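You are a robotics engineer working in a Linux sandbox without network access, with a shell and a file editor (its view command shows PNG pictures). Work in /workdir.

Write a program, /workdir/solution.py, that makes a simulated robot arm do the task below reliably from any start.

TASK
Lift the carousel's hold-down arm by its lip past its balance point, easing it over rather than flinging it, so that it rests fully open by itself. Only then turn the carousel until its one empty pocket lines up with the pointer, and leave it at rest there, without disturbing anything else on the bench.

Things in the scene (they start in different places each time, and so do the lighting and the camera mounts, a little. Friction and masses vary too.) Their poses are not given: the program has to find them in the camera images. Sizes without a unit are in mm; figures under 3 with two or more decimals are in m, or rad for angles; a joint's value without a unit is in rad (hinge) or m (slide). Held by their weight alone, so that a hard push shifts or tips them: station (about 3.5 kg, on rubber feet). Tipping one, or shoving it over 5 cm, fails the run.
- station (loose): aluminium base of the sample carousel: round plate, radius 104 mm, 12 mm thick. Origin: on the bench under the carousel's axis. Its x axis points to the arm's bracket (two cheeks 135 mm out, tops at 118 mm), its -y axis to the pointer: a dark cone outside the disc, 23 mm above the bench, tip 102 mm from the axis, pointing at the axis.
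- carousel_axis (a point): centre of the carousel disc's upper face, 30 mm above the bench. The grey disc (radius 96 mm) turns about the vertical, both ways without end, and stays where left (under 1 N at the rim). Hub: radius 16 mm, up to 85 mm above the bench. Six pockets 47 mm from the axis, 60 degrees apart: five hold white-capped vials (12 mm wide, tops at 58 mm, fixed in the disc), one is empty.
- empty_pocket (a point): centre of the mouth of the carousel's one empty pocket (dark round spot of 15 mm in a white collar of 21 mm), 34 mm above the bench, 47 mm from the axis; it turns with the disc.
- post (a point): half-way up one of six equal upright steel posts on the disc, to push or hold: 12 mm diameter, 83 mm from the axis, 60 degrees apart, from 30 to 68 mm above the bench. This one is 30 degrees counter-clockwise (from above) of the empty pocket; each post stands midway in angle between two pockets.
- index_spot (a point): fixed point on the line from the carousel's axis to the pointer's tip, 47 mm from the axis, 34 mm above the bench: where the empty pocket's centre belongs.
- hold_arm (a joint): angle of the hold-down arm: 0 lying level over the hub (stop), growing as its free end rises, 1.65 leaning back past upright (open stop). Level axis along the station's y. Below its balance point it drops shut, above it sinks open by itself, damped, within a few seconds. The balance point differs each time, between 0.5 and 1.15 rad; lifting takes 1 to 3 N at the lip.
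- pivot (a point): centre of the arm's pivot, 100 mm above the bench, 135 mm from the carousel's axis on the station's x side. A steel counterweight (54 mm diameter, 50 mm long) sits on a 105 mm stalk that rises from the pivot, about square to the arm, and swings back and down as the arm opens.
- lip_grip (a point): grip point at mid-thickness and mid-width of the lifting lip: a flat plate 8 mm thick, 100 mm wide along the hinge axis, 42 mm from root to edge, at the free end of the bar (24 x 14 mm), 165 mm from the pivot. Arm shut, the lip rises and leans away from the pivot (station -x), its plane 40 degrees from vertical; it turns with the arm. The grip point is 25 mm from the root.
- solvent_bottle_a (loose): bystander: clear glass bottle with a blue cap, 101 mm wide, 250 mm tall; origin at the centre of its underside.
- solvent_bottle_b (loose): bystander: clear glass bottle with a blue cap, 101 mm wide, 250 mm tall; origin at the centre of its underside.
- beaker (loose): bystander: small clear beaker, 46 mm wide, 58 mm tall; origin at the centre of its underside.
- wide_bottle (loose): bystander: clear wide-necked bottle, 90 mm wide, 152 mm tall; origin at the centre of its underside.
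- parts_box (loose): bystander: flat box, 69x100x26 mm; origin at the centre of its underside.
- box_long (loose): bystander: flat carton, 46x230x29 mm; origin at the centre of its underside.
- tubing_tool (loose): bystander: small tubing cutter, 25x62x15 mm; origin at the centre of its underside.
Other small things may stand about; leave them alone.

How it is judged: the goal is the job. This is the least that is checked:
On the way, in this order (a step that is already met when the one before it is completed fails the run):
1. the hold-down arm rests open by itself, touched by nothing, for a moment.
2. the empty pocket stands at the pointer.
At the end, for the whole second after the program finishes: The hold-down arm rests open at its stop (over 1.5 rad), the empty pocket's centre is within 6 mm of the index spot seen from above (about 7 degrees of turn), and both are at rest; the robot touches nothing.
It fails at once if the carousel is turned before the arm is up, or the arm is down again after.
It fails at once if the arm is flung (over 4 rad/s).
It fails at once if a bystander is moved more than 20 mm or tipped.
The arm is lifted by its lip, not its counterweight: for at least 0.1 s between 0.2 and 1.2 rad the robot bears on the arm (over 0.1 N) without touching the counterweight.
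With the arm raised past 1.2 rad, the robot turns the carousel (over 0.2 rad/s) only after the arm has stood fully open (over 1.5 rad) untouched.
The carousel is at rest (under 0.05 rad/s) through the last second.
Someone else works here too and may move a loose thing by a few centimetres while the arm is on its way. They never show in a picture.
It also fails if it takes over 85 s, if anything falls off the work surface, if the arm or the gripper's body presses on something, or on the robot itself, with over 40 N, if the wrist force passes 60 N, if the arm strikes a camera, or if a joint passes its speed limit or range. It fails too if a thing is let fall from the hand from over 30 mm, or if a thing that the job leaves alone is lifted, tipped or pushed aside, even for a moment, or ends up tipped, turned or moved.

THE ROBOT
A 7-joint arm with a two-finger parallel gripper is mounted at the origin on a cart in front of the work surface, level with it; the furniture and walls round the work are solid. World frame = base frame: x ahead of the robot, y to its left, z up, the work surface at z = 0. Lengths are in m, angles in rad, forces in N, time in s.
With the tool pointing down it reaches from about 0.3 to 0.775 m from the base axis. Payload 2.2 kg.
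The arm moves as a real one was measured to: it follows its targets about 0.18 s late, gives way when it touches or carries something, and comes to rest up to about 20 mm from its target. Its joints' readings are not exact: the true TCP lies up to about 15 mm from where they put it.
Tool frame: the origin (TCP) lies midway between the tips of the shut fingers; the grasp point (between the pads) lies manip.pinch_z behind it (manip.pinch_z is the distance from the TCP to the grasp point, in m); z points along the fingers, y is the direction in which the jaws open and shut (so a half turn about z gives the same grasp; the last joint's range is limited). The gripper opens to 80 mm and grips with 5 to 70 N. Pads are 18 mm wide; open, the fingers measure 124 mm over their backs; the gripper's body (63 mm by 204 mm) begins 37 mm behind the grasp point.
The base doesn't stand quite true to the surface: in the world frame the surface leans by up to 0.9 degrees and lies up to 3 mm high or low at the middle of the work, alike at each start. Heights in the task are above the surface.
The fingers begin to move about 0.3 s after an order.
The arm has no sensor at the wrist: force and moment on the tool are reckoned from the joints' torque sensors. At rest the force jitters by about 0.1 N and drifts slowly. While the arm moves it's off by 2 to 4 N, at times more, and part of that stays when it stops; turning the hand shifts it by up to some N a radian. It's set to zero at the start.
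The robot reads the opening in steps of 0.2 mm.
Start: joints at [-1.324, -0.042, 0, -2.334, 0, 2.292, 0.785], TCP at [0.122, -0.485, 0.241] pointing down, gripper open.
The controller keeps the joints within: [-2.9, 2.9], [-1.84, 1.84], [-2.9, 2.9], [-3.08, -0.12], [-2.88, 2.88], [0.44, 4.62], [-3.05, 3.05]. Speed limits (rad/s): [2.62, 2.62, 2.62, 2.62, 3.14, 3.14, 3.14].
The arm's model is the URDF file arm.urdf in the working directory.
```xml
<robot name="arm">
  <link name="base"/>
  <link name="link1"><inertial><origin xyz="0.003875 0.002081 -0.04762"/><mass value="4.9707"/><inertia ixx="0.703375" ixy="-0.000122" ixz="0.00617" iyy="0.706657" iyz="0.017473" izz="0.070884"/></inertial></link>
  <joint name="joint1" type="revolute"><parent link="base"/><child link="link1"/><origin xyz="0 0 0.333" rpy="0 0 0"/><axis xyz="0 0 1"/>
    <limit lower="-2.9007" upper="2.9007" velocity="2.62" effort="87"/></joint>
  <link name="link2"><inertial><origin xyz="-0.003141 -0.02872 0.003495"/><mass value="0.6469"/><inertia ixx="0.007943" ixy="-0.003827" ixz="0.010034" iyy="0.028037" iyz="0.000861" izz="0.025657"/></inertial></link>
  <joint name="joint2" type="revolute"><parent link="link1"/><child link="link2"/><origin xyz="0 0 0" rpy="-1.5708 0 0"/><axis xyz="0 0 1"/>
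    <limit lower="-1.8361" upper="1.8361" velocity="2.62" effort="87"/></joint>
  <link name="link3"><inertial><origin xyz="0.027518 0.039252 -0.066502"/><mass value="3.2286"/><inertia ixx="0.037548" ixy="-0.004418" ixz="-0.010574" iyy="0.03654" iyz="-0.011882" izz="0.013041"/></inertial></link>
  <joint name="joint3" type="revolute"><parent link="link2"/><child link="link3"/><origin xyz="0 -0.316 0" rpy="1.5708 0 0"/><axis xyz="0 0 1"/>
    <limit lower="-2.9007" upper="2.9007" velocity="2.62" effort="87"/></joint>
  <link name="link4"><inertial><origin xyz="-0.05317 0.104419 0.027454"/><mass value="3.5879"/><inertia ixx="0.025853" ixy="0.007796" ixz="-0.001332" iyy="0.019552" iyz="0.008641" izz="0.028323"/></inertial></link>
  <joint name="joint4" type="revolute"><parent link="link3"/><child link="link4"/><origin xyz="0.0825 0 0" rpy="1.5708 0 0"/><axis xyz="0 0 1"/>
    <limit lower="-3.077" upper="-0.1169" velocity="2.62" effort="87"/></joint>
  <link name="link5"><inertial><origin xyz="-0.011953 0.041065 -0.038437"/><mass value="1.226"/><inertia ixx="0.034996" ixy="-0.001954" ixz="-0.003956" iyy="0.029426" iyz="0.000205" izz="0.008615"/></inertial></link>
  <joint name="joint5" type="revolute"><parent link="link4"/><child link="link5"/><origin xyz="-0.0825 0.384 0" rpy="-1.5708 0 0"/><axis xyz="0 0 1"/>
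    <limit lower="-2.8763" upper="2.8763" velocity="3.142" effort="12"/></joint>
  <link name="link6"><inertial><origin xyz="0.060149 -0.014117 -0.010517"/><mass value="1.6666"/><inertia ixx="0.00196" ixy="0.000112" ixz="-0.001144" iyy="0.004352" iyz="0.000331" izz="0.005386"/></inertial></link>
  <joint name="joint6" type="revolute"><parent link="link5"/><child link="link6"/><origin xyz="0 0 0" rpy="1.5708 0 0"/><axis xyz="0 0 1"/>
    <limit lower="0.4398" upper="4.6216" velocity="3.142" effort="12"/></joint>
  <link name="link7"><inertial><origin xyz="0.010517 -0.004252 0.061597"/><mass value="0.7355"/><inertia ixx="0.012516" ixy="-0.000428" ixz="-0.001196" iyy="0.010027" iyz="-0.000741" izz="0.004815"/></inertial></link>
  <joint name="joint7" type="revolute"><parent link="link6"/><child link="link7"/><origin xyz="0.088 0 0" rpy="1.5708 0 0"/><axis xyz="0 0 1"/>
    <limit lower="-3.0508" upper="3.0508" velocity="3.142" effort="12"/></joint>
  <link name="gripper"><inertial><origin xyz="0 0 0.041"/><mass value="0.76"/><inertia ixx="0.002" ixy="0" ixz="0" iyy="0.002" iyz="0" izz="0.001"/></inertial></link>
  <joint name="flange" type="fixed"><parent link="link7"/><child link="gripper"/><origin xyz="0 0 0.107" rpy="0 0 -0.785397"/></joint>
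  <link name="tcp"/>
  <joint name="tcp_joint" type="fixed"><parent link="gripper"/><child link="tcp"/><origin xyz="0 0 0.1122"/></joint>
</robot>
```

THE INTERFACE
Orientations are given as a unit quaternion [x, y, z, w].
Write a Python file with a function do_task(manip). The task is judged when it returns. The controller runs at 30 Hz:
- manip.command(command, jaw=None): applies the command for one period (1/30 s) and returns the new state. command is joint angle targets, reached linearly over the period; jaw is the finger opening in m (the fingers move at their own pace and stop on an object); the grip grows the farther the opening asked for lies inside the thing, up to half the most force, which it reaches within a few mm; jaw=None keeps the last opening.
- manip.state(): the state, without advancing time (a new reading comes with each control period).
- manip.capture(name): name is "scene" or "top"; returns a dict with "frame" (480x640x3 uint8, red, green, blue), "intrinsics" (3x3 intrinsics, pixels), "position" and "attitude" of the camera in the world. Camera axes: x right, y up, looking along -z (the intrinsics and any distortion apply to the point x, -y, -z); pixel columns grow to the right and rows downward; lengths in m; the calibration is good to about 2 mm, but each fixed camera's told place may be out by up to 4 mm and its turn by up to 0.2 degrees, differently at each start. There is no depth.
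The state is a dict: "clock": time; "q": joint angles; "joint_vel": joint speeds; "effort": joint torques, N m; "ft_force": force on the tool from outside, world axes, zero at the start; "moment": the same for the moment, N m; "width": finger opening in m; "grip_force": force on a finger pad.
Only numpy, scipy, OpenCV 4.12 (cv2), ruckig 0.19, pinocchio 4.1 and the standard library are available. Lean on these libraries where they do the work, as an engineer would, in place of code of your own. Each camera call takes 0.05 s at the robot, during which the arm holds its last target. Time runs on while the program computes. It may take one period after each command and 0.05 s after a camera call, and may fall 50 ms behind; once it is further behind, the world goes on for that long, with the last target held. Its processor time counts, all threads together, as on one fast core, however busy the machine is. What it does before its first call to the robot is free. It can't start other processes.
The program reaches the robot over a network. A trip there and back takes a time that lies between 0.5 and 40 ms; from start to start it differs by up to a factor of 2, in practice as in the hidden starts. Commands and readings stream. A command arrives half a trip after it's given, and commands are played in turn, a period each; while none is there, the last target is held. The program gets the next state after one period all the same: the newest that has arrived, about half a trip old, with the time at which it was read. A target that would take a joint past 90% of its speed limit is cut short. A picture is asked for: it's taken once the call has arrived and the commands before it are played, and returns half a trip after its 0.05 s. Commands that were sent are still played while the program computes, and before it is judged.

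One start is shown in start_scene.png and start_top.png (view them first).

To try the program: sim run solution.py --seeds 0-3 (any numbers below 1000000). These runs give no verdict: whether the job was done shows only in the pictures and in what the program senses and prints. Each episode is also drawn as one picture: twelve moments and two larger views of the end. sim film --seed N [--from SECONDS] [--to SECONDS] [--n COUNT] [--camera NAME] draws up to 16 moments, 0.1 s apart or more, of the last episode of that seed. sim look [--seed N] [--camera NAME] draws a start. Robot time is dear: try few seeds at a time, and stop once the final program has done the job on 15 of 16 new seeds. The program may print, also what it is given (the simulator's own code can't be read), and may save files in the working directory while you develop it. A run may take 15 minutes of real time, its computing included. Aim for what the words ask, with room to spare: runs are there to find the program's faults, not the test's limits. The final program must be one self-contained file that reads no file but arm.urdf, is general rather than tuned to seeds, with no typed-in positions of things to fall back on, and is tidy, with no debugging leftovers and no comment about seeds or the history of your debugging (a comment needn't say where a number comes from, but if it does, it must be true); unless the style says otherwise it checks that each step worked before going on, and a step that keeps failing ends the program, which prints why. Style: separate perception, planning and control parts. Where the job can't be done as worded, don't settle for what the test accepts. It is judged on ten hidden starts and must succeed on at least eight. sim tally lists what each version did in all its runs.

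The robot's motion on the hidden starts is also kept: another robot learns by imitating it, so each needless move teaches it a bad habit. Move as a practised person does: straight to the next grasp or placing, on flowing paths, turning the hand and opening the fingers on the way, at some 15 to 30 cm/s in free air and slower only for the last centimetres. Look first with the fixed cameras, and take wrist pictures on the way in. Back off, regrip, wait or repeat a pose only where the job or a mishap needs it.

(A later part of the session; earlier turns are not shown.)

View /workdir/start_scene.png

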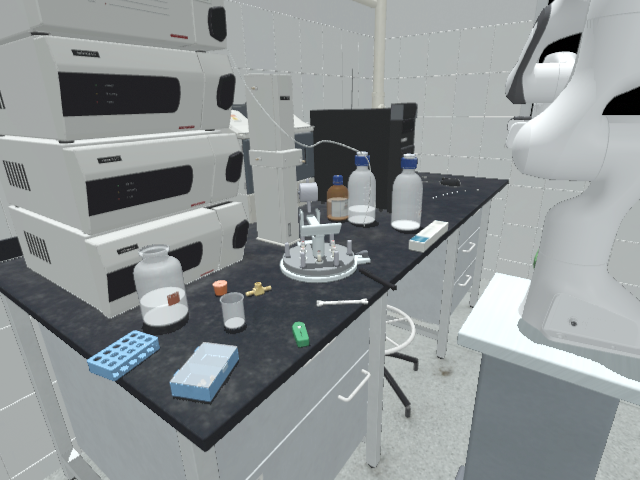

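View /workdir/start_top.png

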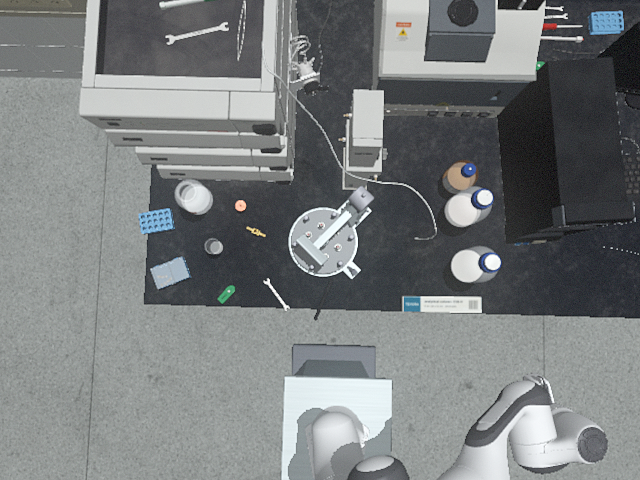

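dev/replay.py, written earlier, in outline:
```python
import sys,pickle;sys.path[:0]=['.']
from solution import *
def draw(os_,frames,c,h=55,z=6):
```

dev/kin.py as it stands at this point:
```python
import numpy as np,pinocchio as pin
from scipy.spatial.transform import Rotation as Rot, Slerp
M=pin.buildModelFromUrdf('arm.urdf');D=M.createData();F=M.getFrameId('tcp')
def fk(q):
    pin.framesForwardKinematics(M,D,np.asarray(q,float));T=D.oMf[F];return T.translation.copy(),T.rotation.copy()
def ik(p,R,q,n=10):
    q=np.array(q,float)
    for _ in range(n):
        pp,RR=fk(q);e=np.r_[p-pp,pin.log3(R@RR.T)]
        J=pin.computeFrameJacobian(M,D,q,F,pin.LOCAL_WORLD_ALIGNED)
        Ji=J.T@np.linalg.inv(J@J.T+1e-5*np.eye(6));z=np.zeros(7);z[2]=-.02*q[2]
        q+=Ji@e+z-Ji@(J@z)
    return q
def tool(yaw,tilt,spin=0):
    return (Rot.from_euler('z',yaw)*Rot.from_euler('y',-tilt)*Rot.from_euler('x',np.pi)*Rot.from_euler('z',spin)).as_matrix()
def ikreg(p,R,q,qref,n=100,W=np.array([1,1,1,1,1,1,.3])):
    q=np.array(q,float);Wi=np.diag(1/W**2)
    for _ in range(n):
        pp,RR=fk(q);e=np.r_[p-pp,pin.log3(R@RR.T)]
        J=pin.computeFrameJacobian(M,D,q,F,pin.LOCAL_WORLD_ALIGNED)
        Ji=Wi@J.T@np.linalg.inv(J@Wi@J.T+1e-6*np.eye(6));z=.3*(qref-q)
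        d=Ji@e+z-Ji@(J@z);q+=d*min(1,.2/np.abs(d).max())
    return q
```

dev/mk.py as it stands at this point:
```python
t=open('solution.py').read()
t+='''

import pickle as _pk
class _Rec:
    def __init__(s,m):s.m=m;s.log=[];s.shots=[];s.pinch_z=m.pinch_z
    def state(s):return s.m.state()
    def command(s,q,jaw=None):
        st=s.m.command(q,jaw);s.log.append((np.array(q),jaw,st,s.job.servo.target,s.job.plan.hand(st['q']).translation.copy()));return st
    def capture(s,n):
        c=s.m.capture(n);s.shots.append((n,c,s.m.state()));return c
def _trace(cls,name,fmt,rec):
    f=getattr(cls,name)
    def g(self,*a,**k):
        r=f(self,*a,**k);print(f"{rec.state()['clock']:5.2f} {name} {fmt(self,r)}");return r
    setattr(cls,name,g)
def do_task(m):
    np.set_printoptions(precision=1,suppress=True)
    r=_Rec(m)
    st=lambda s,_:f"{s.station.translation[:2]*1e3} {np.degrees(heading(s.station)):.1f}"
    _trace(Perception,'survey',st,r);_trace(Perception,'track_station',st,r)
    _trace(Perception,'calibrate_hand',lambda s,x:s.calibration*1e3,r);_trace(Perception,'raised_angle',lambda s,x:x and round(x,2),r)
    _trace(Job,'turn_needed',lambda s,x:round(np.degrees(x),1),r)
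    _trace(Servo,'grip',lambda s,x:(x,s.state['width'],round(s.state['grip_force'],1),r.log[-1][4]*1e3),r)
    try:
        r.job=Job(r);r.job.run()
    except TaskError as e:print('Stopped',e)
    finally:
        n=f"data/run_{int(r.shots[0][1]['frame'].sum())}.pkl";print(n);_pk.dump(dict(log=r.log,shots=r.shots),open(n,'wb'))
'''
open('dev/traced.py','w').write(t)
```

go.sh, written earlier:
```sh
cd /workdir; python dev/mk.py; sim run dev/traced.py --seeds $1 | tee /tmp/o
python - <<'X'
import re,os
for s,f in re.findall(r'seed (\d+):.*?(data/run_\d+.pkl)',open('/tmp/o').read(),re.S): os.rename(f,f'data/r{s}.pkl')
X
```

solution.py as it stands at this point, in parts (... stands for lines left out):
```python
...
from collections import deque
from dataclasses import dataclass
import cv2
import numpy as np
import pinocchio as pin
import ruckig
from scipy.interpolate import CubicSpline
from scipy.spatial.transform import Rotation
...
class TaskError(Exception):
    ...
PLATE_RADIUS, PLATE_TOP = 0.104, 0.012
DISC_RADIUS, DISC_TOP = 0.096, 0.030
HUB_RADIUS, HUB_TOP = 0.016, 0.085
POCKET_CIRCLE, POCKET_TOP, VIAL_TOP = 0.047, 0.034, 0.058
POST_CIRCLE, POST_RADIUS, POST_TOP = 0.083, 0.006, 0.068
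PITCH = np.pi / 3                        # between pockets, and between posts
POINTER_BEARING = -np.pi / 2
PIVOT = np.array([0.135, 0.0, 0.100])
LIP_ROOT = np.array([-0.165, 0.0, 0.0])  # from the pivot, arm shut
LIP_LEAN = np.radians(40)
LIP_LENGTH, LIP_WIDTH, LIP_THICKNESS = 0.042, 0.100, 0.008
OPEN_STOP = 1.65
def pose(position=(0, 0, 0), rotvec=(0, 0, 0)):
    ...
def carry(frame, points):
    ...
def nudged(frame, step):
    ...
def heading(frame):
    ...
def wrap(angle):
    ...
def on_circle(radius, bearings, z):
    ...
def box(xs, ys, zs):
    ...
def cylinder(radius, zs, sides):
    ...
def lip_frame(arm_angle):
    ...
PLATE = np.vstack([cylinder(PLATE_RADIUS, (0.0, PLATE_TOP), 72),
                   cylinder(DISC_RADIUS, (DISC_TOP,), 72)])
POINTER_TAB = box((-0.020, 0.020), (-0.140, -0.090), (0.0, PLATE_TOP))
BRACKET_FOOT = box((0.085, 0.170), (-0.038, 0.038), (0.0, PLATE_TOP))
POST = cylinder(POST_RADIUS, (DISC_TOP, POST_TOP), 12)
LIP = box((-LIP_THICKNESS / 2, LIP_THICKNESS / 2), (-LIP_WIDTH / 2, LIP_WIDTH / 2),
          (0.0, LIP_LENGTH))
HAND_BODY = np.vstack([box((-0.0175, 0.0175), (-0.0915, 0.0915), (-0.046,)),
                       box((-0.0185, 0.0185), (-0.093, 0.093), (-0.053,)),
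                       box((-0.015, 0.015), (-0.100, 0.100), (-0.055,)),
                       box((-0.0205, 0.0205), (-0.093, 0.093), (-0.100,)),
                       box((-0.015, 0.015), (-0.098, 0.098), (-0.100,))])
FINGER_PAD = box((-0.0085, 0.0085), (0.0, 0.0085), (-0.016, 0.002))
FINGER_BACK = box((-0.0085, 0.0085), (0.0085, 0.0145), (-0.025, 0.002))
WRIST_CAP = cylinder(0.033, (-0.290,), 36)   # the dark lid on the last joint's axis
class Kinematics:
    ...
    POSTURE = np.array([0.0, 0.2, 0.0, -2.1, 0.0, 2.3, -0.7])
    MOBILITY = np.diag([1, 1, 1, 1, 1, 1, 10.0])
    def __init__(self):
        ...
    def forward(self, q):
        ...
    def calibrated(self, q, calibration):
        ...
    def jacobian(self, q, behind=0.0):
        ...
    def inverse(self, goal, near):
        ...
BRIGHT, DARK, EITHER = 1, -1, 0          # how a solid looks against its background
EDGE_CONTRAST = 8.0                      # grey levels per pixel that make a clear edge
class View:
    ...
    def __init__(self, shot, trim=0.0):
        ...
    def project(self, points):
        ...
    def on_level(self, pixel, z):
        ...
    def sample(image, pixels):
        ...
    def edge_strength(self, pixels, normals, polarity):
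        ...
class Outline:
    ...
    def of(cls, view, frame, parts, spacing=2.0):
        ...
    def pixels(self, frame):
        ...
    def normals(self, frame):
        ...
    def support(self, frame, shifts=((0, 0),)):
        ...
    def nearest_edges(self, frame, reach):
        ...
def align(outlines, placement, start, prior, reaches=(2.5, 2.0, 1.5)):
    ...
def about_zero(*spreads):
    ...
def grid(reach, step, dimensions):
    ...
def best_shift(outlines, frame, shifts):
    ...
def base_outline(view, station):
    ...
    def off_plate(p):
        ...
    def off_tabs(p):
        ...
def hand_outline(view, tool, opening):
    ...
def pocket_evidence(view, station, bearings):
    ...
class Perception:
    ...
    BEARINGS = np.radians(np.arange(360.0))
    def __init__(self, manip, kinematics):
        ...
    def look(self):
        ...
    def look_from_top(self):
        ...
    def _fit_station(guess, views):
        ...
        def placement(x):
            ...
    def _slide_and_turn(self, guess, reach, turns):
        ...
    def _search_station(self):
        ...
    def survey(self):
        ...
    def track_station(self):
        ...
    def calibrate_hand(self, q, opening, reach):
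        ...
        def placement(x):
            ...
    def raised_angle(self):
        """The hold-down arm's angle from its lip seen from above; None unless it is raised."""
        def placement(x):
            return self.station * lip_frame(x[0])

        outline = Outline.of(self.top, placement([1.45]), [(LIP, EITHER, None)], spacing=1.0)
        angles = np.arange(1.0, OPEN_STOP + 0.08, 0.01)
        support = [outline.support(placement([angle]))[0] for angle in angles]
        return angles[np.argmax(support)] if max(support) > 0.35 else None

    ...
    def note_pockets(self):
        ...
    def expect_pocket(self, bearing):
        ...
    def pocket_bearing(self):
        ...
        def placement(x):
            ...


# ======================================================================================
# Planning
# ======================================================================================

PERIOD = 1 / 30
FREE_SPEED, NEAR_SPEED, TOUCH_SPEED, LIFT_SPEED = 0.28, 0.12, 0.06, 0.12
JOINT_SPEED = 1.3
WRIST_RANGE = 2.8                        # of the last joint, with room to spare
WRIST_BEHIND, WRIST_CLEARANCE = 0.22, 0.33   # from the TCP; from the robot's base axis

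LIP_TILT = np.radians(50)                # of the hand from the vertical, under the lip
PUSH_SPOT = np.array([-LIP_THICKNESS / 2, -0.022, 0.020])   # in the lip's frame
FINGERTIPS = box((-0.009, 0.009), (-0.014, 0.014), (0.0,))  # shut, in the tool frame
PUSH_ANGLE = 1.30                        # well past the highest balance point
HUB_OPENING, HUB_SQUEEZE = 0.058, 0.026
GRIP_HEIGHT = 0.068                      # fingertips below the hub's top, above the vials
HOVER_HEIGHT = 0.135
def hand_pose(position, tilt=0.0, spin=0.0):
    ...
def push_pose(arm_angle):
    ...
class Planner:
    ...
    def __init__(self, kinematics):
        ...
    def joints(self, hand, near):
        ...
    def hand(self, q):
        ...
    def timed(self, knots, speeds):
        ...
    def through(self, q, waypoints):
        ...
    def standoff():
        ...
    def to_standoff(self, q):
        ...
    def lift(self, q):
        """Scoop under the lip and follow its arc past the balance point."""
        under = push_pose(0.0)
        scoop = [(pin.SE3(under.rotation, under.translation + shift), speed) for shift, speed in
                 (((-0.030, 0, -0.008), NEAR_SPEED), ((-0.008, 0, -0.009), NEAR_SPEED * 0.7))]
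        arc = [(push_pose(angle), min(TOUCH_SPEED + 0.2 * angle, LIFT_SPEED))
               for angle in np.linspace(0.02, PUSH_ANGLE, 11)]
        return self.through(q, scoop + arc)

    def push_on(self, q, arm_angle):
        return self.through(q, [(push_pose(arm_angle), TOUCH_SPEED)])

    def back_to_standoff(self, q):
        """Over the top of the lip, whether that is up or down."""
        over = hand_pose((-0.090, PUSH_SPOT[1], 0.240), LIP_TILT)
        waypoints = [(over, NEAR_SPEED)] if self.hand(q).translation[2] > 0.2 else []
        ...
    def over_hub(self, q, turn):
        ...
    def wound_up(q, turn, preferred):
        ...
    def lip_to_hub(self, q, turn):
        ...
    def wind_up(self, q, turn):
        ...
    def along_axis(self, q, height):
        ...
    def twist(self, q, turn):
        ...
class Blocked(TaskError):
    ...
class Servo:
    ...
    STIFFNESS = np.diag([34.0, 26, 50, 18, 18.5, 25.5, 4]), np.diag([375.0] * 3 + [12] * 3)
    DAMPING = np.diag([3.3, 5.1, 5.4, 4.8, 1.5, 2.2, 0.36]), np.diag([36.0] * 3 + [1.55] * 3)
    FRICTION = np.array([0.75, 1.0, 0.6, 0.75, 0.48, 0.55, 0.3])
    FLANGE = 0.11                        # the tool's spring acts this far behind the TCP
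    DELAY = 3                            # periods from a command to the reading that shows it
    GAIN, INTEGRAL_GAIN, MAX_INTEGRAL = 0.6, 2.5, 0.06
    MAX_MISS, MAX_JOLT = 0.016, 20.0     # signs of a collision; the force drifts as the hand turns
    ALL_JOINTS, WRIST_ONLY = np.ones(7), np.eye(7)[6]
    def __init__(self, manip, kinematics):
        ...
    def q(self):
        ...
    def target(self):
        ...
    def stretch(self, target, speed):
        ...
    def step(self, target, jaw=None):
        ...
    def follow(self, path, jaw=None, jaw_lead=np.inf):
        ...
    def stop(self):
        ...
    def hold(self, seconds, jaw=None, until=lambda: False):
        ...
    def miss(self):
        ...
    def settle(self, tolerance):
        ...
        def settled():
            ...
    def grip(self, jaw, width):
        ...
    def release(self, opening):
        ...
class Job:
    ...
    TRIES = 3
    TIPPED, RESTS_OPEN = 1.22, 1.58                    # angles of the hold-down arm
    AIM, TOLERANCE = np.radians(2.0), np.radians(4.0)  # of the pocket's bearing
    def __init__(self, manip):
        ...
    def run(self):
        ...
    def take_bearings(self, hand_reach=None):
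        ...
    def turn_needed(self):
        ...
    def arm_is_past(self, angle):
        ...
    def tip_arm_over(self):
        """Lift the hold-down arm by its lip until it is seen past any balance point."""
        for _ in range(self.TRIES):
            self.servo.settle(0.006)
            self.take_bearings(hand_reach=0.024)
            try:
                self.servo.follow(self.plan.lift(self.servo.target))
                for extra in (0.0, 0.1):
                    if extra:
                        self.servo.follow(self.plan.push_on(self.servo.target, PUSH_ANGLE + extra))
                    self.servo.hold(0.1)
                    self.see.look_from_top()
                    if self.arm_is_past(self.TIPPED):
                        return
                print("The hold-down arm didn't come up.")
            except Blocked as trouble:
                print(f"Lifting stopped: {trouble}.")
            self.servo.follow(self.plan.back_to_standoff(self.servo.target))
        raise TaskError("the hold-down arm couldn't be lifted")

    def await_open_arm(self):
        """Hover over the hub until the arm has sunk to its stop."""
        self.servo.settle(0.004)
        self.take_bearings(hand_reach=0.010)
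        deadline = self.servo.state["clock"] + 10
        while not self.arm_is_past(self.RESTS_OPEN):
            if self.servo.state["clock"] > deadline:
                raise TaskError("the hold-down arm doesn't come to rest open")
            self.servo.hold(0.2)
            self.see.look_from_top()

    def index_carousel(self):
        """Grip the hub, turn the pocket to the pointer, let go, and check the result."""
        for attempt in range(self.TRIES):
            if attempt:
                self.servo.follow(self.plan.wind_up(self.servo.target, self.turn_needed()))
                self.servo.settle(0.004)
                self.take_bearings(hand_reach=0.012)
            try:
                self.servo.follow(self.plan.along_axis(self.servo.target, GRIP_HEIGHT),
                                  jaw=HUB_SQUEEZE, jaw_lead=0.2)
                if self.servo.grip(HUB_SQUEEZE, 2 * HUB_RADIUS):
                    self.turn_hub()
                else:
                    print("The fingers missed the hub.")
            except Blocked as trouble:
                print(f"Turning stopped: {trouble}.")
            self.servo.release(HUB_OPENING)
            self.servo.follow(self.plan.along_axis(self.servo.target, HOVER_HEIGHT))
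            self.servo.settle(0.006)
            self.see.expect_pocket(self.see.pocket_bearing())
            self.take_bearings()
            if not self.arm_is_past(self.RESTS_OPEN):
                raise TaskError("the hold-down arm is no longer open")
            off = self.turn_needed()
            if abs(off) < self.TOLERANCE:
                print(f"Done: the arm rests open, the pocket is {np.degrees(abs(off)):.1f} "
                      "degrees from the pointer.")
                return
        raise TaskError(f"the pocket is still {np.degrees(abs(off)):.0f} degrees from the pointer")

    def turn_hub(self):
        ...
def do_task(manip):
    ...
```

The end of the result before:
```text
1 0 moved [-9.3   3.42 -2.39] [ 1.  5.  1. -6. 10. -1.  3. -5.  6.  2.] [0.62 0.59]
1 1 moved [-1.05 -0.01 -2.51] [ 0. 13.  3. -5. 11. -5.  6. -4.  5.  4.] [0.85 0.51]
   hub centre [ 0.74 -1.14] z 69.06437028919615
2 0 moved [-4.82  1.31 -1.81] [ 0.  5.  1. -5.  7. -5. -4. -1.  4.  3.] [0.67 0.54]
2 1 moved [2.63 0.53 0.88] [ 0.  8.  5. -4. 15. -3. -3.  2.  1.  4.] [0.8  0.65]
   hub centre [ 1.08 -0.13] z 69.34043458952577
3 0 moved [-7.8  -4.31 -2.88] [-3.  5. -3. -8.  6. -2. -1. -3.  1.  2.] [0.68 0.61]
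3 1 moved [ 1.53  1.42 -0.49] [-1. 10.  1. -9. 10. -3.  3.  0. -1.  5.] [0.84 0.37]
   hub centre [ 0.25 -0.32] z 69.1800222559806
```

```bash
cd /workdir; bash dev/go.sh 0,4-8 2>&1 || true; python dev/replay.py 0 4 5 6 7 8
```

```text
seed 0: ran (16.92 s, 0.28 s of it while the program computed)
  peaks (forces smoothed over 0.04 s; joint_speed as a share of its limit): {'wrist_N': 6.15, 'joint_speed': 0.43}
  printed:
     0.11 survey [550.9  18.4] -65.4
     3.77 track_station [550.9  18.4] -65.4
     3.77 calibrate_hand [-1.1  5.8  0.2 -5.4  9.5 -4.7 -3.  -0.7  4.2  2.6]
     7.73 raised_angle 1.64
     7.73 turn_needed 99.2
     9.59 track_station [551.1  18.2] -65.6
     9.59 calibrate_hand [-0.7  9.8  4.7 -3.7 16.3 -6.8 -2.3  1.2  1.4  3.2]
     9.59 raised_angle 1.64
    11.53 grip (True, 0.03144, 35.0, array([-0.5,  0. , 67.9]))
    11.53 turn_needed 100.1
    13.68 track_station [550.9  18.3] -65.6
    13.68 turn_needed -1.4
    15.62 track_station [550.9  18.2] -65.5
    15.62 raised_angle 1.64
    15.62 turn_needed -1.4
    Done: the arm rests open, the pocket is 1.4 degrees from the pointer.
    data/run_114608900.pkl
seed 4: ran (17.86 s, 0.27 s of it while the program computed)
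  peaks (forces smoothed over 0.04 s; joint_speed as a share of its limit): {'wrist_N': 7.29, 'joint_speed': 0.44}
  printed:
     0.12 survey [561.6  52.8] -63.1
     3.82 track_station [561.6  52.8] -63.1
     3.82 calibrate_hand [ 0.5  3.6  2.4 -8.4 12.2 -3.9  2.4 -6.3  3.2  2.4]
     7.81 raised_angle 1.63
     7.81 turn_needed 153.0
     9.73 track_station [561.4  52.8] -63.1
     9.73 calibrate_hand [-0.8  9.4  4.3 -7.1 14.6 -6.8  4.  -5.1  2.1  4. ]
     9.73 raised_angle 1.63
    11.67 grip (True, 0.03144, 34.9, array([ 1. , -0.7, 67.9]))
    11.67 turn_needed 152.0
    14.62 track_station [561.4  52.8] -63.1
    14.62 turn_needed 0.1
    16.51 track_station [561.3  52.8] -63.1
    16.56 raised_angle 1.63
    16.56 turn_needed 0.7
    Done: the arm rests open, the pocket is 0.7 degrees from the pointer.
    data/run_110648090.pkl
seed 5: ran (16.29 s, 0.22 s of it while the program computed)
  peaks (forces smoothed over 0.04 s; joint_speed as a share of its limit): {'wrist_N': 7.28, 'joint_speed': 0.43}
  printed:
     0.12 survey [556.8  33.6] -45.0
     3.53 track_station [556.8  33.6] -45.0
     3.59 calibrate_hand [-0.7  3.9 -0.6 -6.9  6.9 -2.6  0.4 -3.6  3.   1.9]
     7.55 raised_angle 1.63
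     7.55 turn_needed 66.5
     9.30 track_station [557.   33.4] -45.1
     9.36 calibrate_hand [-0.8  9.1  1.9 -7.1 10.8 -2.   2.4 -1.6  1.7  3.9]
     9.36 raised_angle 1.63
    11.29 grip (True, 0.03144, 35.0, array([-1.2, -0.4, 67.8]))
    11.29 turn_needed 66.4
    13.01 track_station [556.8  33.5] -45.1
    13.06 turn_needed -0.7
    14.94 track_station [556.9  33.4] -45.1
    14.94 raised_angle 1.63
    14.99 turn_needed -0.7
    Done: the arm rests open, the pocket is 0.7 degrees from the pointer.
    data/run_113143596.pkl
seed 6: ran (17.26 s, 0.24 s of it while the program computed)
  peaks (forces smoothed over 0.04 s; joint_speed as a share of its limit): {'wrist_N': 6.22, 'joint_speed': 0.44}
  printed:
     0.12 survey [569.9  16.9] -53.2
     3.65 track_station [569.9  16.8] -53.2
     3.72 calibrate_hand [-0.9  3.4 -0.9 -6.5  5.2 -3.6 -0.5 -2.9  1.7  1.8]
     7.67 raised_angle 1.64
     7.67 turn_needed -131.8
     9.43 track_station [569.6  16.8] -53.1
     9.50 calibrate_hand [ 0.2  7.   3.2 -7.1 11.9 -2.5  1.7  0.1 -0.7  4.2]
     9.50 raised_angle 1.64
    11.43 grip (True, 0.03144, 35.0, array([-0.7,  0. , 67.6]))
    11.43 turn_needed -131.7
    14.02 track_station [569.8  16.6] -53.2
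    14.02 turn_needed -0.1
    15.90 track_station [569.9  16.4] -53.2
    15.90 raised_angle 1.64
    15.90 turn_needed 0.2
    Done: the arm rests open, the pocket is 0.2 degrees from the pointer.
    data/run_110141985.pkl
seed 7: ran (16.47 s, 0.32 s of it while the program computed)
  peaks (forces smoothed over 0.04 s; joint_speed as a share of its limit): {'wrist_N': 7.57, 'joint_speed': 0.43}
  printed:
     0.12 survey [553.7  30.6] -39.4
     3.68 track_station [553.7  30.6] -39.4
     3.68 calibrate_hand [-1.5  4.1 -1.6 -5.2  6.  -2.6 -0.9 -1.6  3.4  2. ]
     7.64 raised_angle 1.63
     7.64 turn_needed 75.2
     9.47 track_station [553.7  30.5] -39.4
     9.47 calibrate_hand [-0.5  8.8  1.7 -6.  10.8 -1.9  0.7  0.7  1.9  3.7]
     9.47 raised_angle 1.63
    11.40 grip (True, 0.03144, 35.0, array([-0.9, -1. , 67.7]))
    11.40 turn_needed 75.0
    13.22 track_station [553.8  30.6] -39.4
    13.22 turn_needed 0.0
    15.17 track_station [553.8  30.5] -39.4
    15.17 raised_angle 1.63
    15.17 turn_needed 0.0
    Done: the arm rests open, the pocket is 0.0 degrees from the pointer.
    data/run_111862580.pkl
seed 8: ran (17.61 s, 0.33 s of it while the program computed)
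  peaks (forces smoothed over 0.04 s; joint_speed as a share of its limit): {'wrist_N': 8.35, 'joint_speed': 0.44}; upsets: ['station was moved 16 mm at 3.3 s']
  printed:
     0.11 survey [568.1  68.9] -46.7
     3.81 track_station [565.2  84.5] -46.7
     3.81 calibrate_hand [-0.8  3.5 -0.  -6.8  8.3 -1.   1.8 -4.2  2.1  1.8]
     7.70 raised_angle 1.63
     7.70 turn_needed -151.0
     9.51 track_station [564.5  84.6] -46.5
     9.51 calibrate_hand [-1.4  8.8  1.5 -7.5 10.3 -1.5  5.7 -1.9  1.4  5. ]
     9.51 raised_angle 1.64
    11.44 grip (True, 0.03144, 35.0, array([-1.3,  0.3, 67.7]))
    11.44 turn_needed -150.6
    14.28 track_station [564.9  84.4] -46.6
    14.37 turn_needed 0.7
    16.25 track_station [565.   84.4] -46.7
    16.31 raised_angle 1.63
    16.31 turn_needed 0.5
    Done: the arm rests open, the pocket is 0.5 degrees from the pointer.
    data/run_113099645.pkl
seed 0 drawn, picture: /workdir/pics/film_23_0.png
seed 4 drawn, picture: /workdir/pics/film_23_4.png
seed 5 drawn, picture: /workdir/pics/film_23_5.png
seed 6 drawn, picture: /workdir/pics/film_23_6.png
seed 7 drawn, picture: /workdir/pics/film_23_7.png
seed 8 drawn, picture: /workdir/pics/film_23_8.png
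6 run
0 0 moved [-5.39  0.99 -2.06] [-1.  6.  0. -5. 10. -5. -3. -1.  4.  3.] [0.7 0.5]
0 1 moved [ 1.32  0.48 -1.17] [-1. 10.  5. -4. 16. -7. -2.  1.  1.  3.] [0.84 0.44]
   hub centre [-0.02 -0.03] z 67.87862999141379
4 0 moved [-12.66   1.23  -2.5 ] [ 1.  4.  2. -8. 12. -4.  2. -6.  3.  2.] [0.65 0.4 ]
4 1 moved [-0.04 -0.55 -1.51] [-1.  9.  4. -7. 15. -7.  4. -5.  2.  4.] [0.84 0.42]
   hub centre [0.36 0.11] z 67.89235194018826
5 0 moved [-8.04 -0.22 -2.45] [-1.  4. -1. -7.  7. -3.  1. -4.  3.  2.] [0.69 0.54]
5 1 moved [ 0.57  0.48 -1.51] [-1. 10.  2. -7. 11. -3.  3. -2.  2.  4.] [0.83 0.5 ]
   hub centre [ 1.01 -0.72] z 66.91478129258282
6 0 moved [-6.91 -1.77 -2.15] [-1.  4. -1. -7.  5. -4. -1. -3.  2.  2.] [0.67 0.53]
6 1 moved [2.1  1.5  0.19] [ 1.  7.  3. -7. 12. -3.  2.  0. -1.  4.] [0.82 0.61]
   hub centre [ 0.38 -0.02] z 67.3055054387994
7 0 moved [-5.03 -0.1  -1.86] [-2.  4. -2. -5.  6. -3. -1. -2.  3.  2.] [0.66 0.51]
7 1 moved [ 0.7   1.38 -1.55] [-1. 10.  2. -6. 11. -3.  1.  1.  2.  4.] [0.85 0.5 ]
   hub centre [ 0.54 -1.37] z 66.91744355456416
8 0 moved [-8.58 -0.82 -2.54] [-1.  4. -0. -7.  8. -1.  2. -4.  2.  2.] [0.67 0.49]
8 1 moved [ 0.63 -0.24 -0.48] [-2. 10.  2. -7. 10. -2.  6. -2.  1.  5.] [0.83 0.56]
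   hub centre [ 2.45 -0.15] z 67.19676809078757
```

```bash
cd /workdir; cat > dev/ends.py <<'E'
from replay import *
ims=[]
for seed in sys.argv[1:]:
    P,L=looks(seed);T,S,st,s=L[-1];row=[]
    sup=[]
    for T_,S_,st_,_ in L:
        o=Outline.of(T_,st_*lip_frame(1.45),[(LIP,EITHER,None)],1.);A=np.arange(1,1.73,.01);v=np.array([o.support(st_*lip_frame(a))[0] for a in A]);sup.append((round(v.max(),2),round(v[abs(A-A[v.argmax()])>.1].max(),2)))
    mg=[]
    for T_,S_,st_,_ in L:
        e=sum(pocket_evidence(v,st_,P.BEARINGS) for v in(T_,S_));b=e.argmax();mg.append((int(b),round(float(e[b]-e[abs(wrap(P.BEARINGS-P.BEARINGS[b]))>.52].max()),1)))
    print(seed,'lip',np.array(sup).ravel(),'pocket',mg,'base',np.array([base_outline(l[0],l[2]).support(l[2])[0] for l in L]))
    a=draw([Outline(S,np.array([[0,-.047,.034],[0,-.102,.023]]),0,0)],[st],S.project(carry(st,[0,-.02,.04])),40,6)
    b=draw([Outline.of(T,st*lip_frame(1.64),[(LIP,EITHER,None)])],[st*lip_frame(1.64)],T.project(carry(st,[.07,0,.1])),60,4)
    ims.append(np.hstack([a,b]))
if len(ims)%2:ims.append(ims[0]*0)
for k in range(0,len(ims),8):cv2.imwrite(f'/tmp/e{k//8}.png',np.vstack([np.hstack(ims[i:i+2]) for i in range(k,min(k+8,len(ims)),2)]))
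E
python dev/ends.py 0 4 5 6 7 8; python - <<'E'
import pickle,numpy as np
np.set_printoptions(precision=0,suppress=True)
for s,t in((3,2.5),(2,3.3),(8,3.3)):
    L=pickle.load(open(f'data/r{s}.pkl','rb'))['log']
    for dt in(-.05,.05):
        l=min(L,key=lambda l:abs(l[2]['clock']-t-dt));h=l[4]*1e3;print(s,h,np.linalg.norm(h).round(),np.linalg.norm(h[:2]).round())
import sys;sys.path.insert(0,'dev');from kin import *
d=pickle.load(open('data/p1_5486.pkl','rb'))
for t in(3.45,3.55):
    l=min(d['log'],key=lambda l:abs(l[1]['clock']-t));h=(fk(l[1]['q'])[0]-d['o'])*1e3;print(h,np.linalg.norm(h),np.linalg.norm(h[:2]))
E
```

View /tmp/e0.png

```text
0 lip [0.28 0.23 0.28 0.24 0.79 0.35 0.8  0.36 0.78 0.35] pocket [(169, 0.8), (170, 0.7), (169, 1.4), (272, 0.8), (272, 0.8)] base [0.85 0.85 0.51 0.63 0.59]
4 lip [0.34 0.3  0.34 0.3  0.75 0.45 0.74 0.44 0.74 0.44] pocket [(118, 1.4), (118, 1.4), (117, 0.5), (269, 1.0), (269, 0.9)] base [0.84 0.84 0.5  0.61 0.57]
5 lip [0.32 0.27 0.31 0.27 0.68 0.37 0.67 0.33 0.68 0.33] pocket [(203, 1.4), (203, 1.4), (203, 1.2), (270, 0.5), (270, 0.6)] base [0.85 0.84 0.52 0.64 0.62]
6 lip [0.31 0.29 0.31 0.29 0.72 0.39 0.73 0.35 0.72 0.35] pocket [(41, 1.3), (41, 1.2), (43, 0.3), (271, 0.6), (270, 1.0)] base [0.84 0.83 0.5  0.6  0.53]
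7 lip [0.3  0.25 0.31 0.26 0.62 0.37 0.62 0.37 0.62 0.37] pocket [(195, 0.7), (195, 0.7), (194, 0.8), (269, 0.6), (270, 0.5)] base [0.84 0.84 0.56 0.63 0.61]
8 lip [0.37 0.32 0.31 0.29 0.63 0.41 0.62 0.4  0.63 0.4 ] pocket [(61, 0.8), (61, 0.7), (1, 0.0), (268, 0.6), (269, 0.8)] base [0.84 0.83 0.53 0.6  0.56]
3 [ -94. -176.  239.] 311.0 199.0
3 [-104. -156.  228.] 295.0 187.0
2 [-120.  -57.  162.] 210.0 133.0
2 [-127.  -40.  145.] 197.0 133.0
8 [-129.  -40.  147.] 200.0 135.0
8 [-133.  -28.  132.] 189.0 136.0
[ -77. -101.  292.] 318.22596220289654 127.20043143601067
[-72. -65. 283.] 299.64988400937506 97.35409042706044
```

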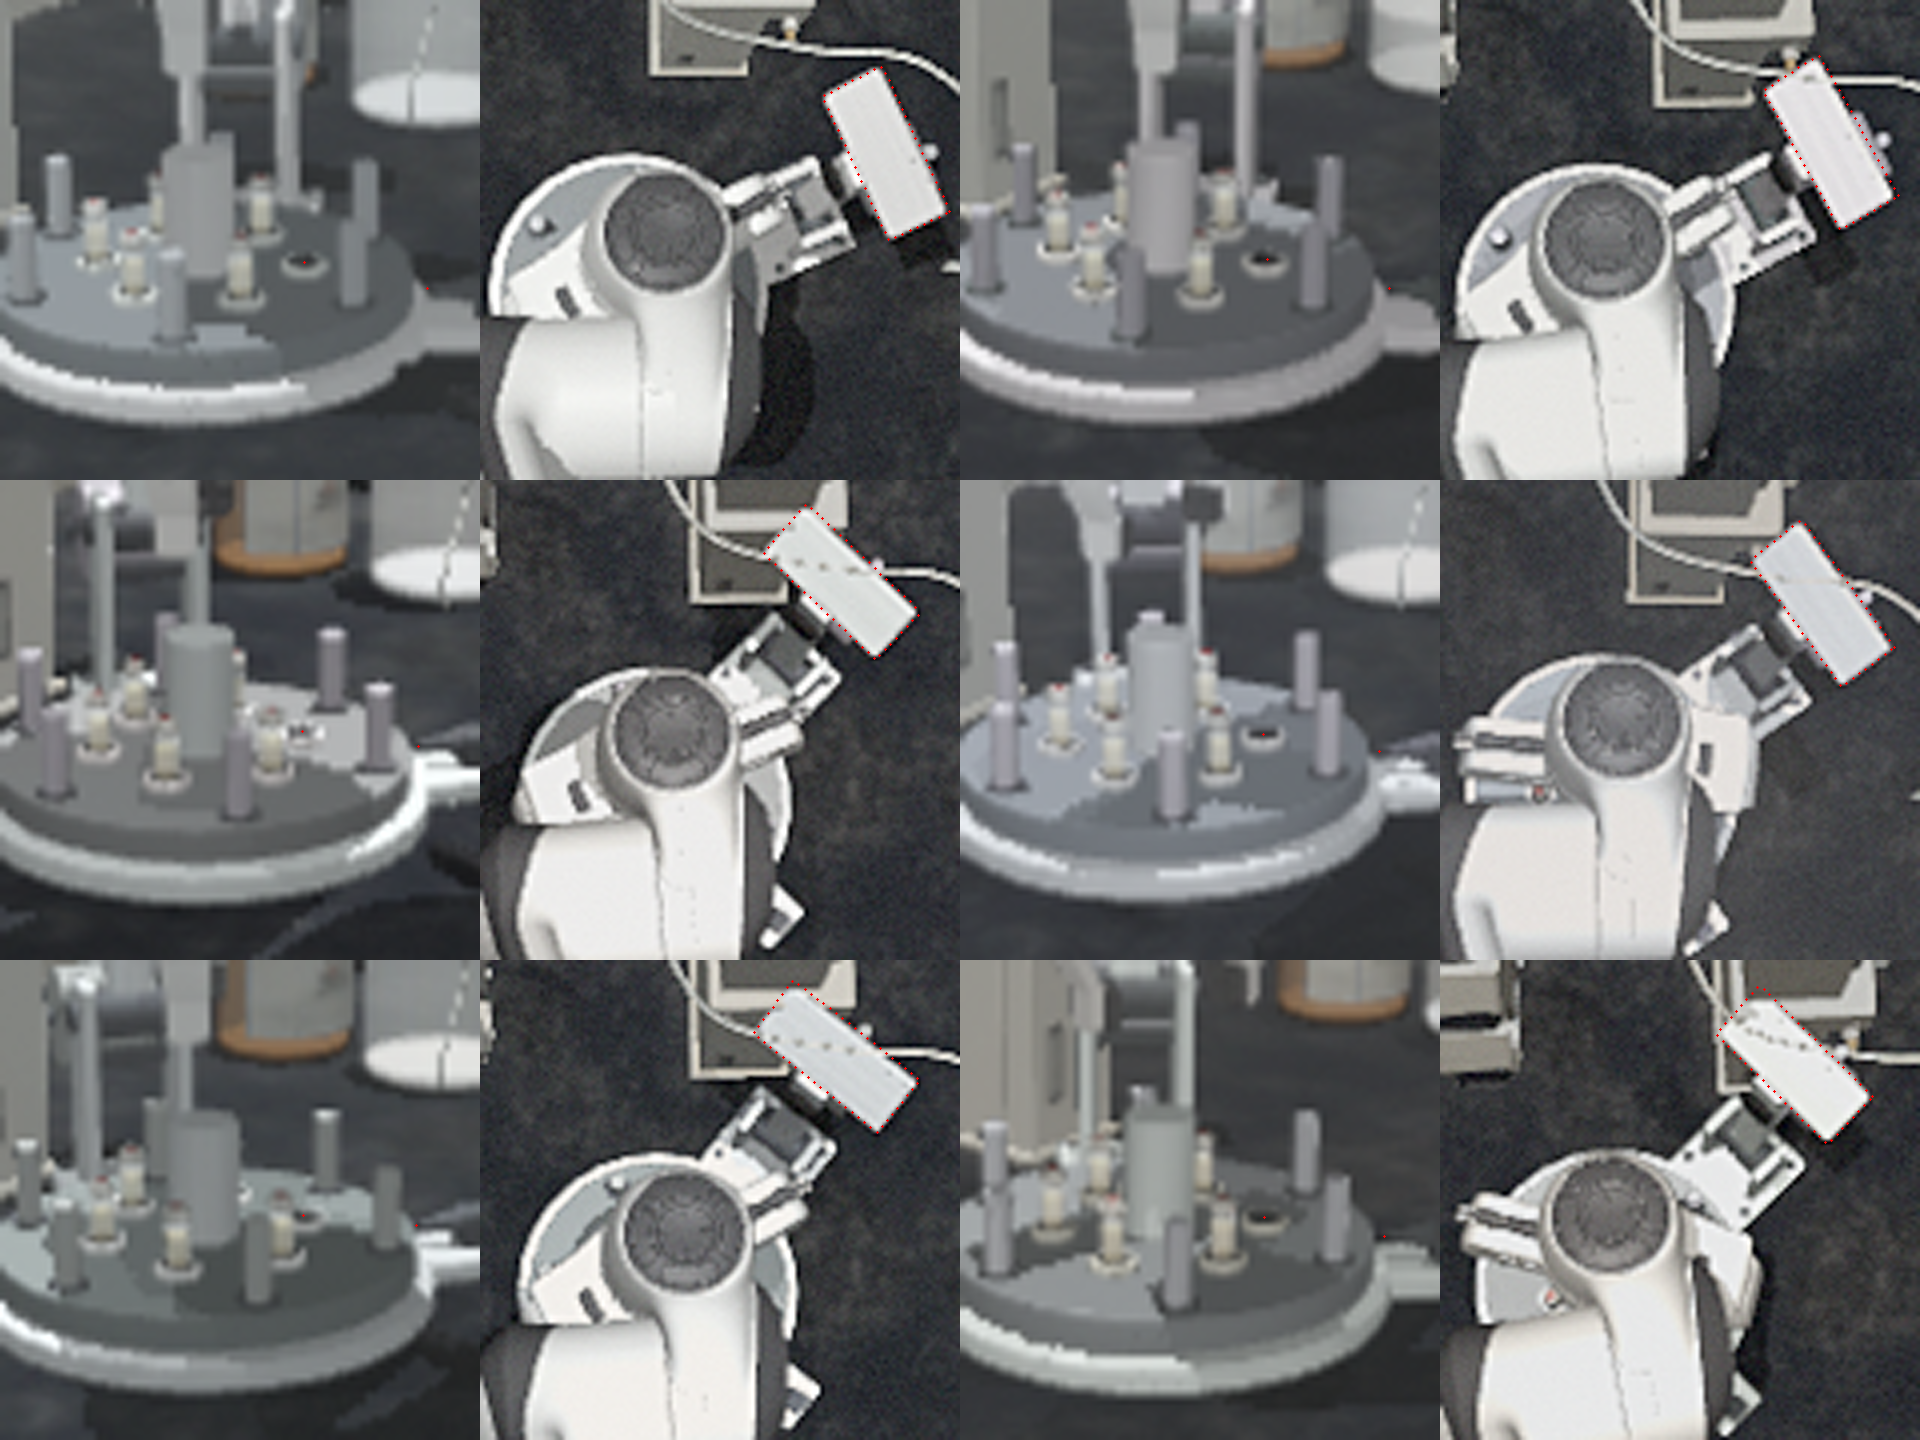

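```bash
cd /workdir; python - <<'E'
t=open('solution.py').read()
def rep(a,b):
    global t
    assert t.count(a)==1,a
    t=t.replace(a,b)
rep('max(support) > 0.35','max(support) > 0.47')
rep('''            self.take_bearings(hand_reach=0.024)
            try:
                self.servo.follow(self.plan.lift(self.servo.target))
                for extra in (0.0, 0.1):
                    if extra:
                        self.servo.follow(self.plan.push_on(self.servo.target, PUSH_ANGLE + extra))
                    self.servo.hold(0.1)
                    self.see.look_from_top()
                    if self.arm_is_past(self.TIPPED):
                        return
                print(''','''            self.take_bearings(hand_reach=0.024)
            if self.arm_is_past(self.RESTS_OPEN):
                return
            try:
                if self.push_tips_arm(self.plan.lift) or self.push_tips_arm(self.plan.push_on):
                    return
                print(''')
rep('''    def await_open_arm(self):''','''    def push_tips_arm(self, push):
        """Make the planned `push`; is the arm then seen past any balance point?"""
        self.servo.follow(push(self.servo.target))
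        self.servo.hold(0.1)
        self.see.look_from_top()
        return self.arm_is_past(self.TIPPED)

    def await_open_arm(self):''')
rep('''    def push_on(self, q, arm_angle):
        return self.through(q, [(push_pose(arm_angle), TOUCH_SPEED)])''','''    def push_on(self, q):
        """A little farther along the arc, if the lift fell short."""
        return self.through(q, [(push_pose(PUSH_ANGLE + 0.1), TOUCH_SPEED)])''')
rep('''            except Blocked as trouble:
                print(f"Turning''','''            except TaskError as trouble:
                print(f"Turning''')
rep('0.28, 0.12, 0.06, 0.12','0.28, 0.16, 0.07, 0.12')
rep('NEAR_SPEED * 0.7))]','TOUCH_SPEED * 1.2))]')
rep('min(TOUCH_SPEED + 0.2 * angle, LIFT_SPEED)','min(0.06 + 0.2 * angle, LIFT_SPEED)')
open('solution.py','w').write(t)
E
python dev/mk.py
cat dev/traced.py - > dev/fault_a.py <<'E'
# first lift aimed 27 mm short of the lip; first twist 25 degrees short and not re-checked in the grip; pictures late in the lift
_lift=Planner.lift;_n=[0,0]
def lift(self,q):
    _n[0]+=1;st=self.station
    if _n[0]==1:self.station=st*pose((-.027,0,0))
    p=_lift(self,q);self.station=st;return p
Planner.lift=lift
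_th=Job.turn_hub
def th(self):
    _n[1]+=1
    if _n[1]>1:return _th(self)
    turn=self.turn_needed();self.servo.follow(self.plan.twist(self.servo.target,turn-.44*np.sign(turn)));self.servo.settle(.008);self.see.expect_pocket(POINTER_BEARING)
Job.turn_hub=th
E
cat dev/traced.py - > dev/fault_b.py <<'E'
# lift aimed 25 mm too deep, with pictures late in the lift
_lift=Planner.lift;_n=[0]
def lift(self,q):
    _n[0]+=1;st=self.station
    if _n[0]==1:self.station=st*pose((.025,0,0))
    p=_lift(self,q);self.station=st;return p
Planner.lift=lift
E
cat dev/traced.py - > dev/fault_c.py <<'E'
def pta(self,push):
    p=push(self.servo.target)
    for part in (p[:-30],p[-30:-22],p[-22:-14],p[-14:-7],p[-7:]):
        self.servo.follow(part);self.see.look_from_top()
        o=Outline.of(self.see.top,self.see.station*lip_frame(1.45),[(LIP,EITHER,None)],1.);A=np.arange(.8,1.73,.01);v=np.array([o.support(self.see.station*lip_frame(a))[0] for a in A])
        print(round(self.servo.state['clock'],2),self.plan.hand(self.servo.q).translation*1e3,A[v.argmax()].round(2),v.max().round(2))
    raise TaskError('probe over')
Job.push_tips_arm=pta
E
sim run dev/fault_a.py --seeds 9; sim run dev/fault_b.py --seeds 10; sim run dev/fault_c.py --seeds 11-12
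```

```text
seed 9: ran (29.15 s, 0.51 s of it while the program computed)
  peaks (forces smoothed over 0.04 s; joint_speed as a share of its limit): {'wrist_N': 10.54, 'joint_speed': 0.41}; upsets: ['station was moved 22 mm at 3.1 s']
  printed:
     0.11 survey [563.9  -7.3] -55.2
     3.65 track_station [544.7 -18. ] -55.3
     3.65 calibrate_hand [-0.8  4.7 -0.7 -2.5  6.5 -3.4 -0.9  0.5  4.2  1. ]
     3.65 raised_angle None
     7.34 raised_angle None
     8.83 raised_angle None
    The hold-down arm didn't come up.
    11.83 track_station [544.7 -18. ] -55.3
    11.83 calibrate_hand [-1.7  6.  -1.6 -2.9  8.6 -4.6 -1.5  1.   5.5  1.5]
    11.83 raised_angle None
    15.63 raised_angle 1.64
    15.63 turn_needed -65.0
    17.48 track_station [545.  -18.4] -55.4
    17.48 calibrate_hand [-0.5 11.   2.7 -2.7 13.3 -6.2  1.9  3.2  3.   3.5]
    17.48 raised_angle 1.64
    19.24 grip (True, 0.03144, 35.0, array([-0.4, -0.3, 69. ]))
    19.24 turn_needed -64.9
    22.29 track_station [545.  -18.3] -55.5
    22.36 raised_angle 1.64
    22.36 turn_needed -25.1
    22.36 turn_needed -25.1
    22.98 track_station [545.1 -18.3] -55.5
    22.98 calibrate_hand [-0.6 11.3  3.6 -2.1 14.4 -6.8  1.1  3.4  2.6  3.2]
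    24.77 grip (True, 0.03144, 35.0, array([-0.1,  0.1, 69.1]))
    24.77 turn_needed -25.1
    25.96 track_station [544.7 -18.2] -55.4
    25.96 turn_needed 0.5
    27.80 track_station [544.8 -18.2] -55.5
    27.80 raised_angle 1.64
    27.80 turn_needed 0.1
    Done: the arm rests open, the pocket is 0.1 degrees from the pointer.
    data/run_107464930.pkl
seed 9 drawn, picture: /workdir/pics/film_24_9.png
1 run
seed 10: ran (20.61 s, 0.39 s of it while the program computed)
  peaks (forces smoothed over 0.04 s; joint_speed as a share of its limit): {'wrist_N': 13.08, 'joint_speed': 0.44}
  printed:
     0.12 survey [565.1 104. ] -35.9
     3.76 track_station [565.1 104. ] -36.0
     3.76 calibrate_hand [-0.6  2.8 -0.3 -4.3  8.3 -2.2  2.5 -3.6  3.8  1.7]
     3.76 raised_angle None
    Lifting stopped: the hand ran into something.
     7.06 track_station [565.2 103.9] -36.0
     7.06 calibrate_hand [-0.9  4.  -0.7 -5.1  9.4 -2.9  1.5 -3.3  4.7  2.2]
     7.06 raised_angle None
    10.86 raised_angle 1.63
    10.86 turn_needed -151.4
    12.62 track_station [565.3 104. ] -36.1
    12.62 calibrate_hand [-1.3  8.5  2.5 -5.2 14.  -1.3  3.  -1.1  3.2  4.1]
    12.62 raised_angle 1.63
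    14.42 grip (True, 0.03144, 35.0, array([-0.9, -0.7, 68.8]))
    14.42 turn_needed -151.6
    17.38 track_station [565.3 103.8] -36.0
    17.38 turn_needed 0.2
    19.26 track_station [565.2 103.9] -36.0
    19.26 raised_angle 1.63
    19.26 turn_needed 0.3
    Done: the arm rests open, the pocket is 0.3 degrees from the pointer.
    data/run_114684876.pkl
seed 10 drawn, picture: /workdir/pics/film_25_10.png
1 run
seed 11: ran (8.98 s, 0.1 s of it while the program computed)
  peaks (forces smoothed over 0.04 s; joint_speed as a share of its limit): {'wrist_N': 2.17, 'joint_speed': 0.32}
  printed:
     0.12 survey [544.4   7.5] -58.3
     3.67 track_station [544.4   7.5] -58.3
     3.67 calibrate_hand [  0.2   3.8   0.9 -10.4   9.   -2.8   1.1  -6.7   2.3   2.8]
     3.67 raised_angle None
    6.37 [ 18.  -22.4 246.1] 0.97 0.46
    6.7 [ 43.8 -22.4 262.9] 1.01 0.46
    7.03 [ 71.  -21.5 273.3] 1.19 0.63
    7.33 [ 92.5 -21.8 277.7] 1.53 0.59
    7.62 [ 93.4 -21.5 278.5] 1.63 0.72
    Stopped probe over
    data/run_107946703.pkl
seed 12: ran (9.17 s, 0.15 s of it while the program computed)
  peaks (forces smoothed over 0.04 s; joint_speed as a share of its limit): {'wrist_N': 2.17, 'joint_speed': 0.32}
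  printed:
     0.20 survey [558.9 108.8] -43.7
     3.91 track_station [558.9 108.8] -43.7
     3.91 calibrate_hand [-0.1  4.9  0.6 -4.8  9.3 -2.1  0.5 -2.8  4.3  1.8]
     3.91 raised_angle None
    6.58 [ 17.  -22.3 245.1] 0.84 0.52
    6.9 [ 42.3 -22.4 262.4] 1.13 0.59
    7.22 [ 70.2 -21.2 272.3] 1.63 0.72
    7.52 [ 91.9 -22.1 278.2] 1.63 0.72
    7.82 [ 92.7 -21.8 278.7] 1.63 0.72
    Stopped probe over
    data/run_112510492.pkl
seed 11 drawn, picture: /workdir/pics/film_27_11.png
seed 12 drawn, picture: /workdir/pics/film_27_12.png
2 run
```

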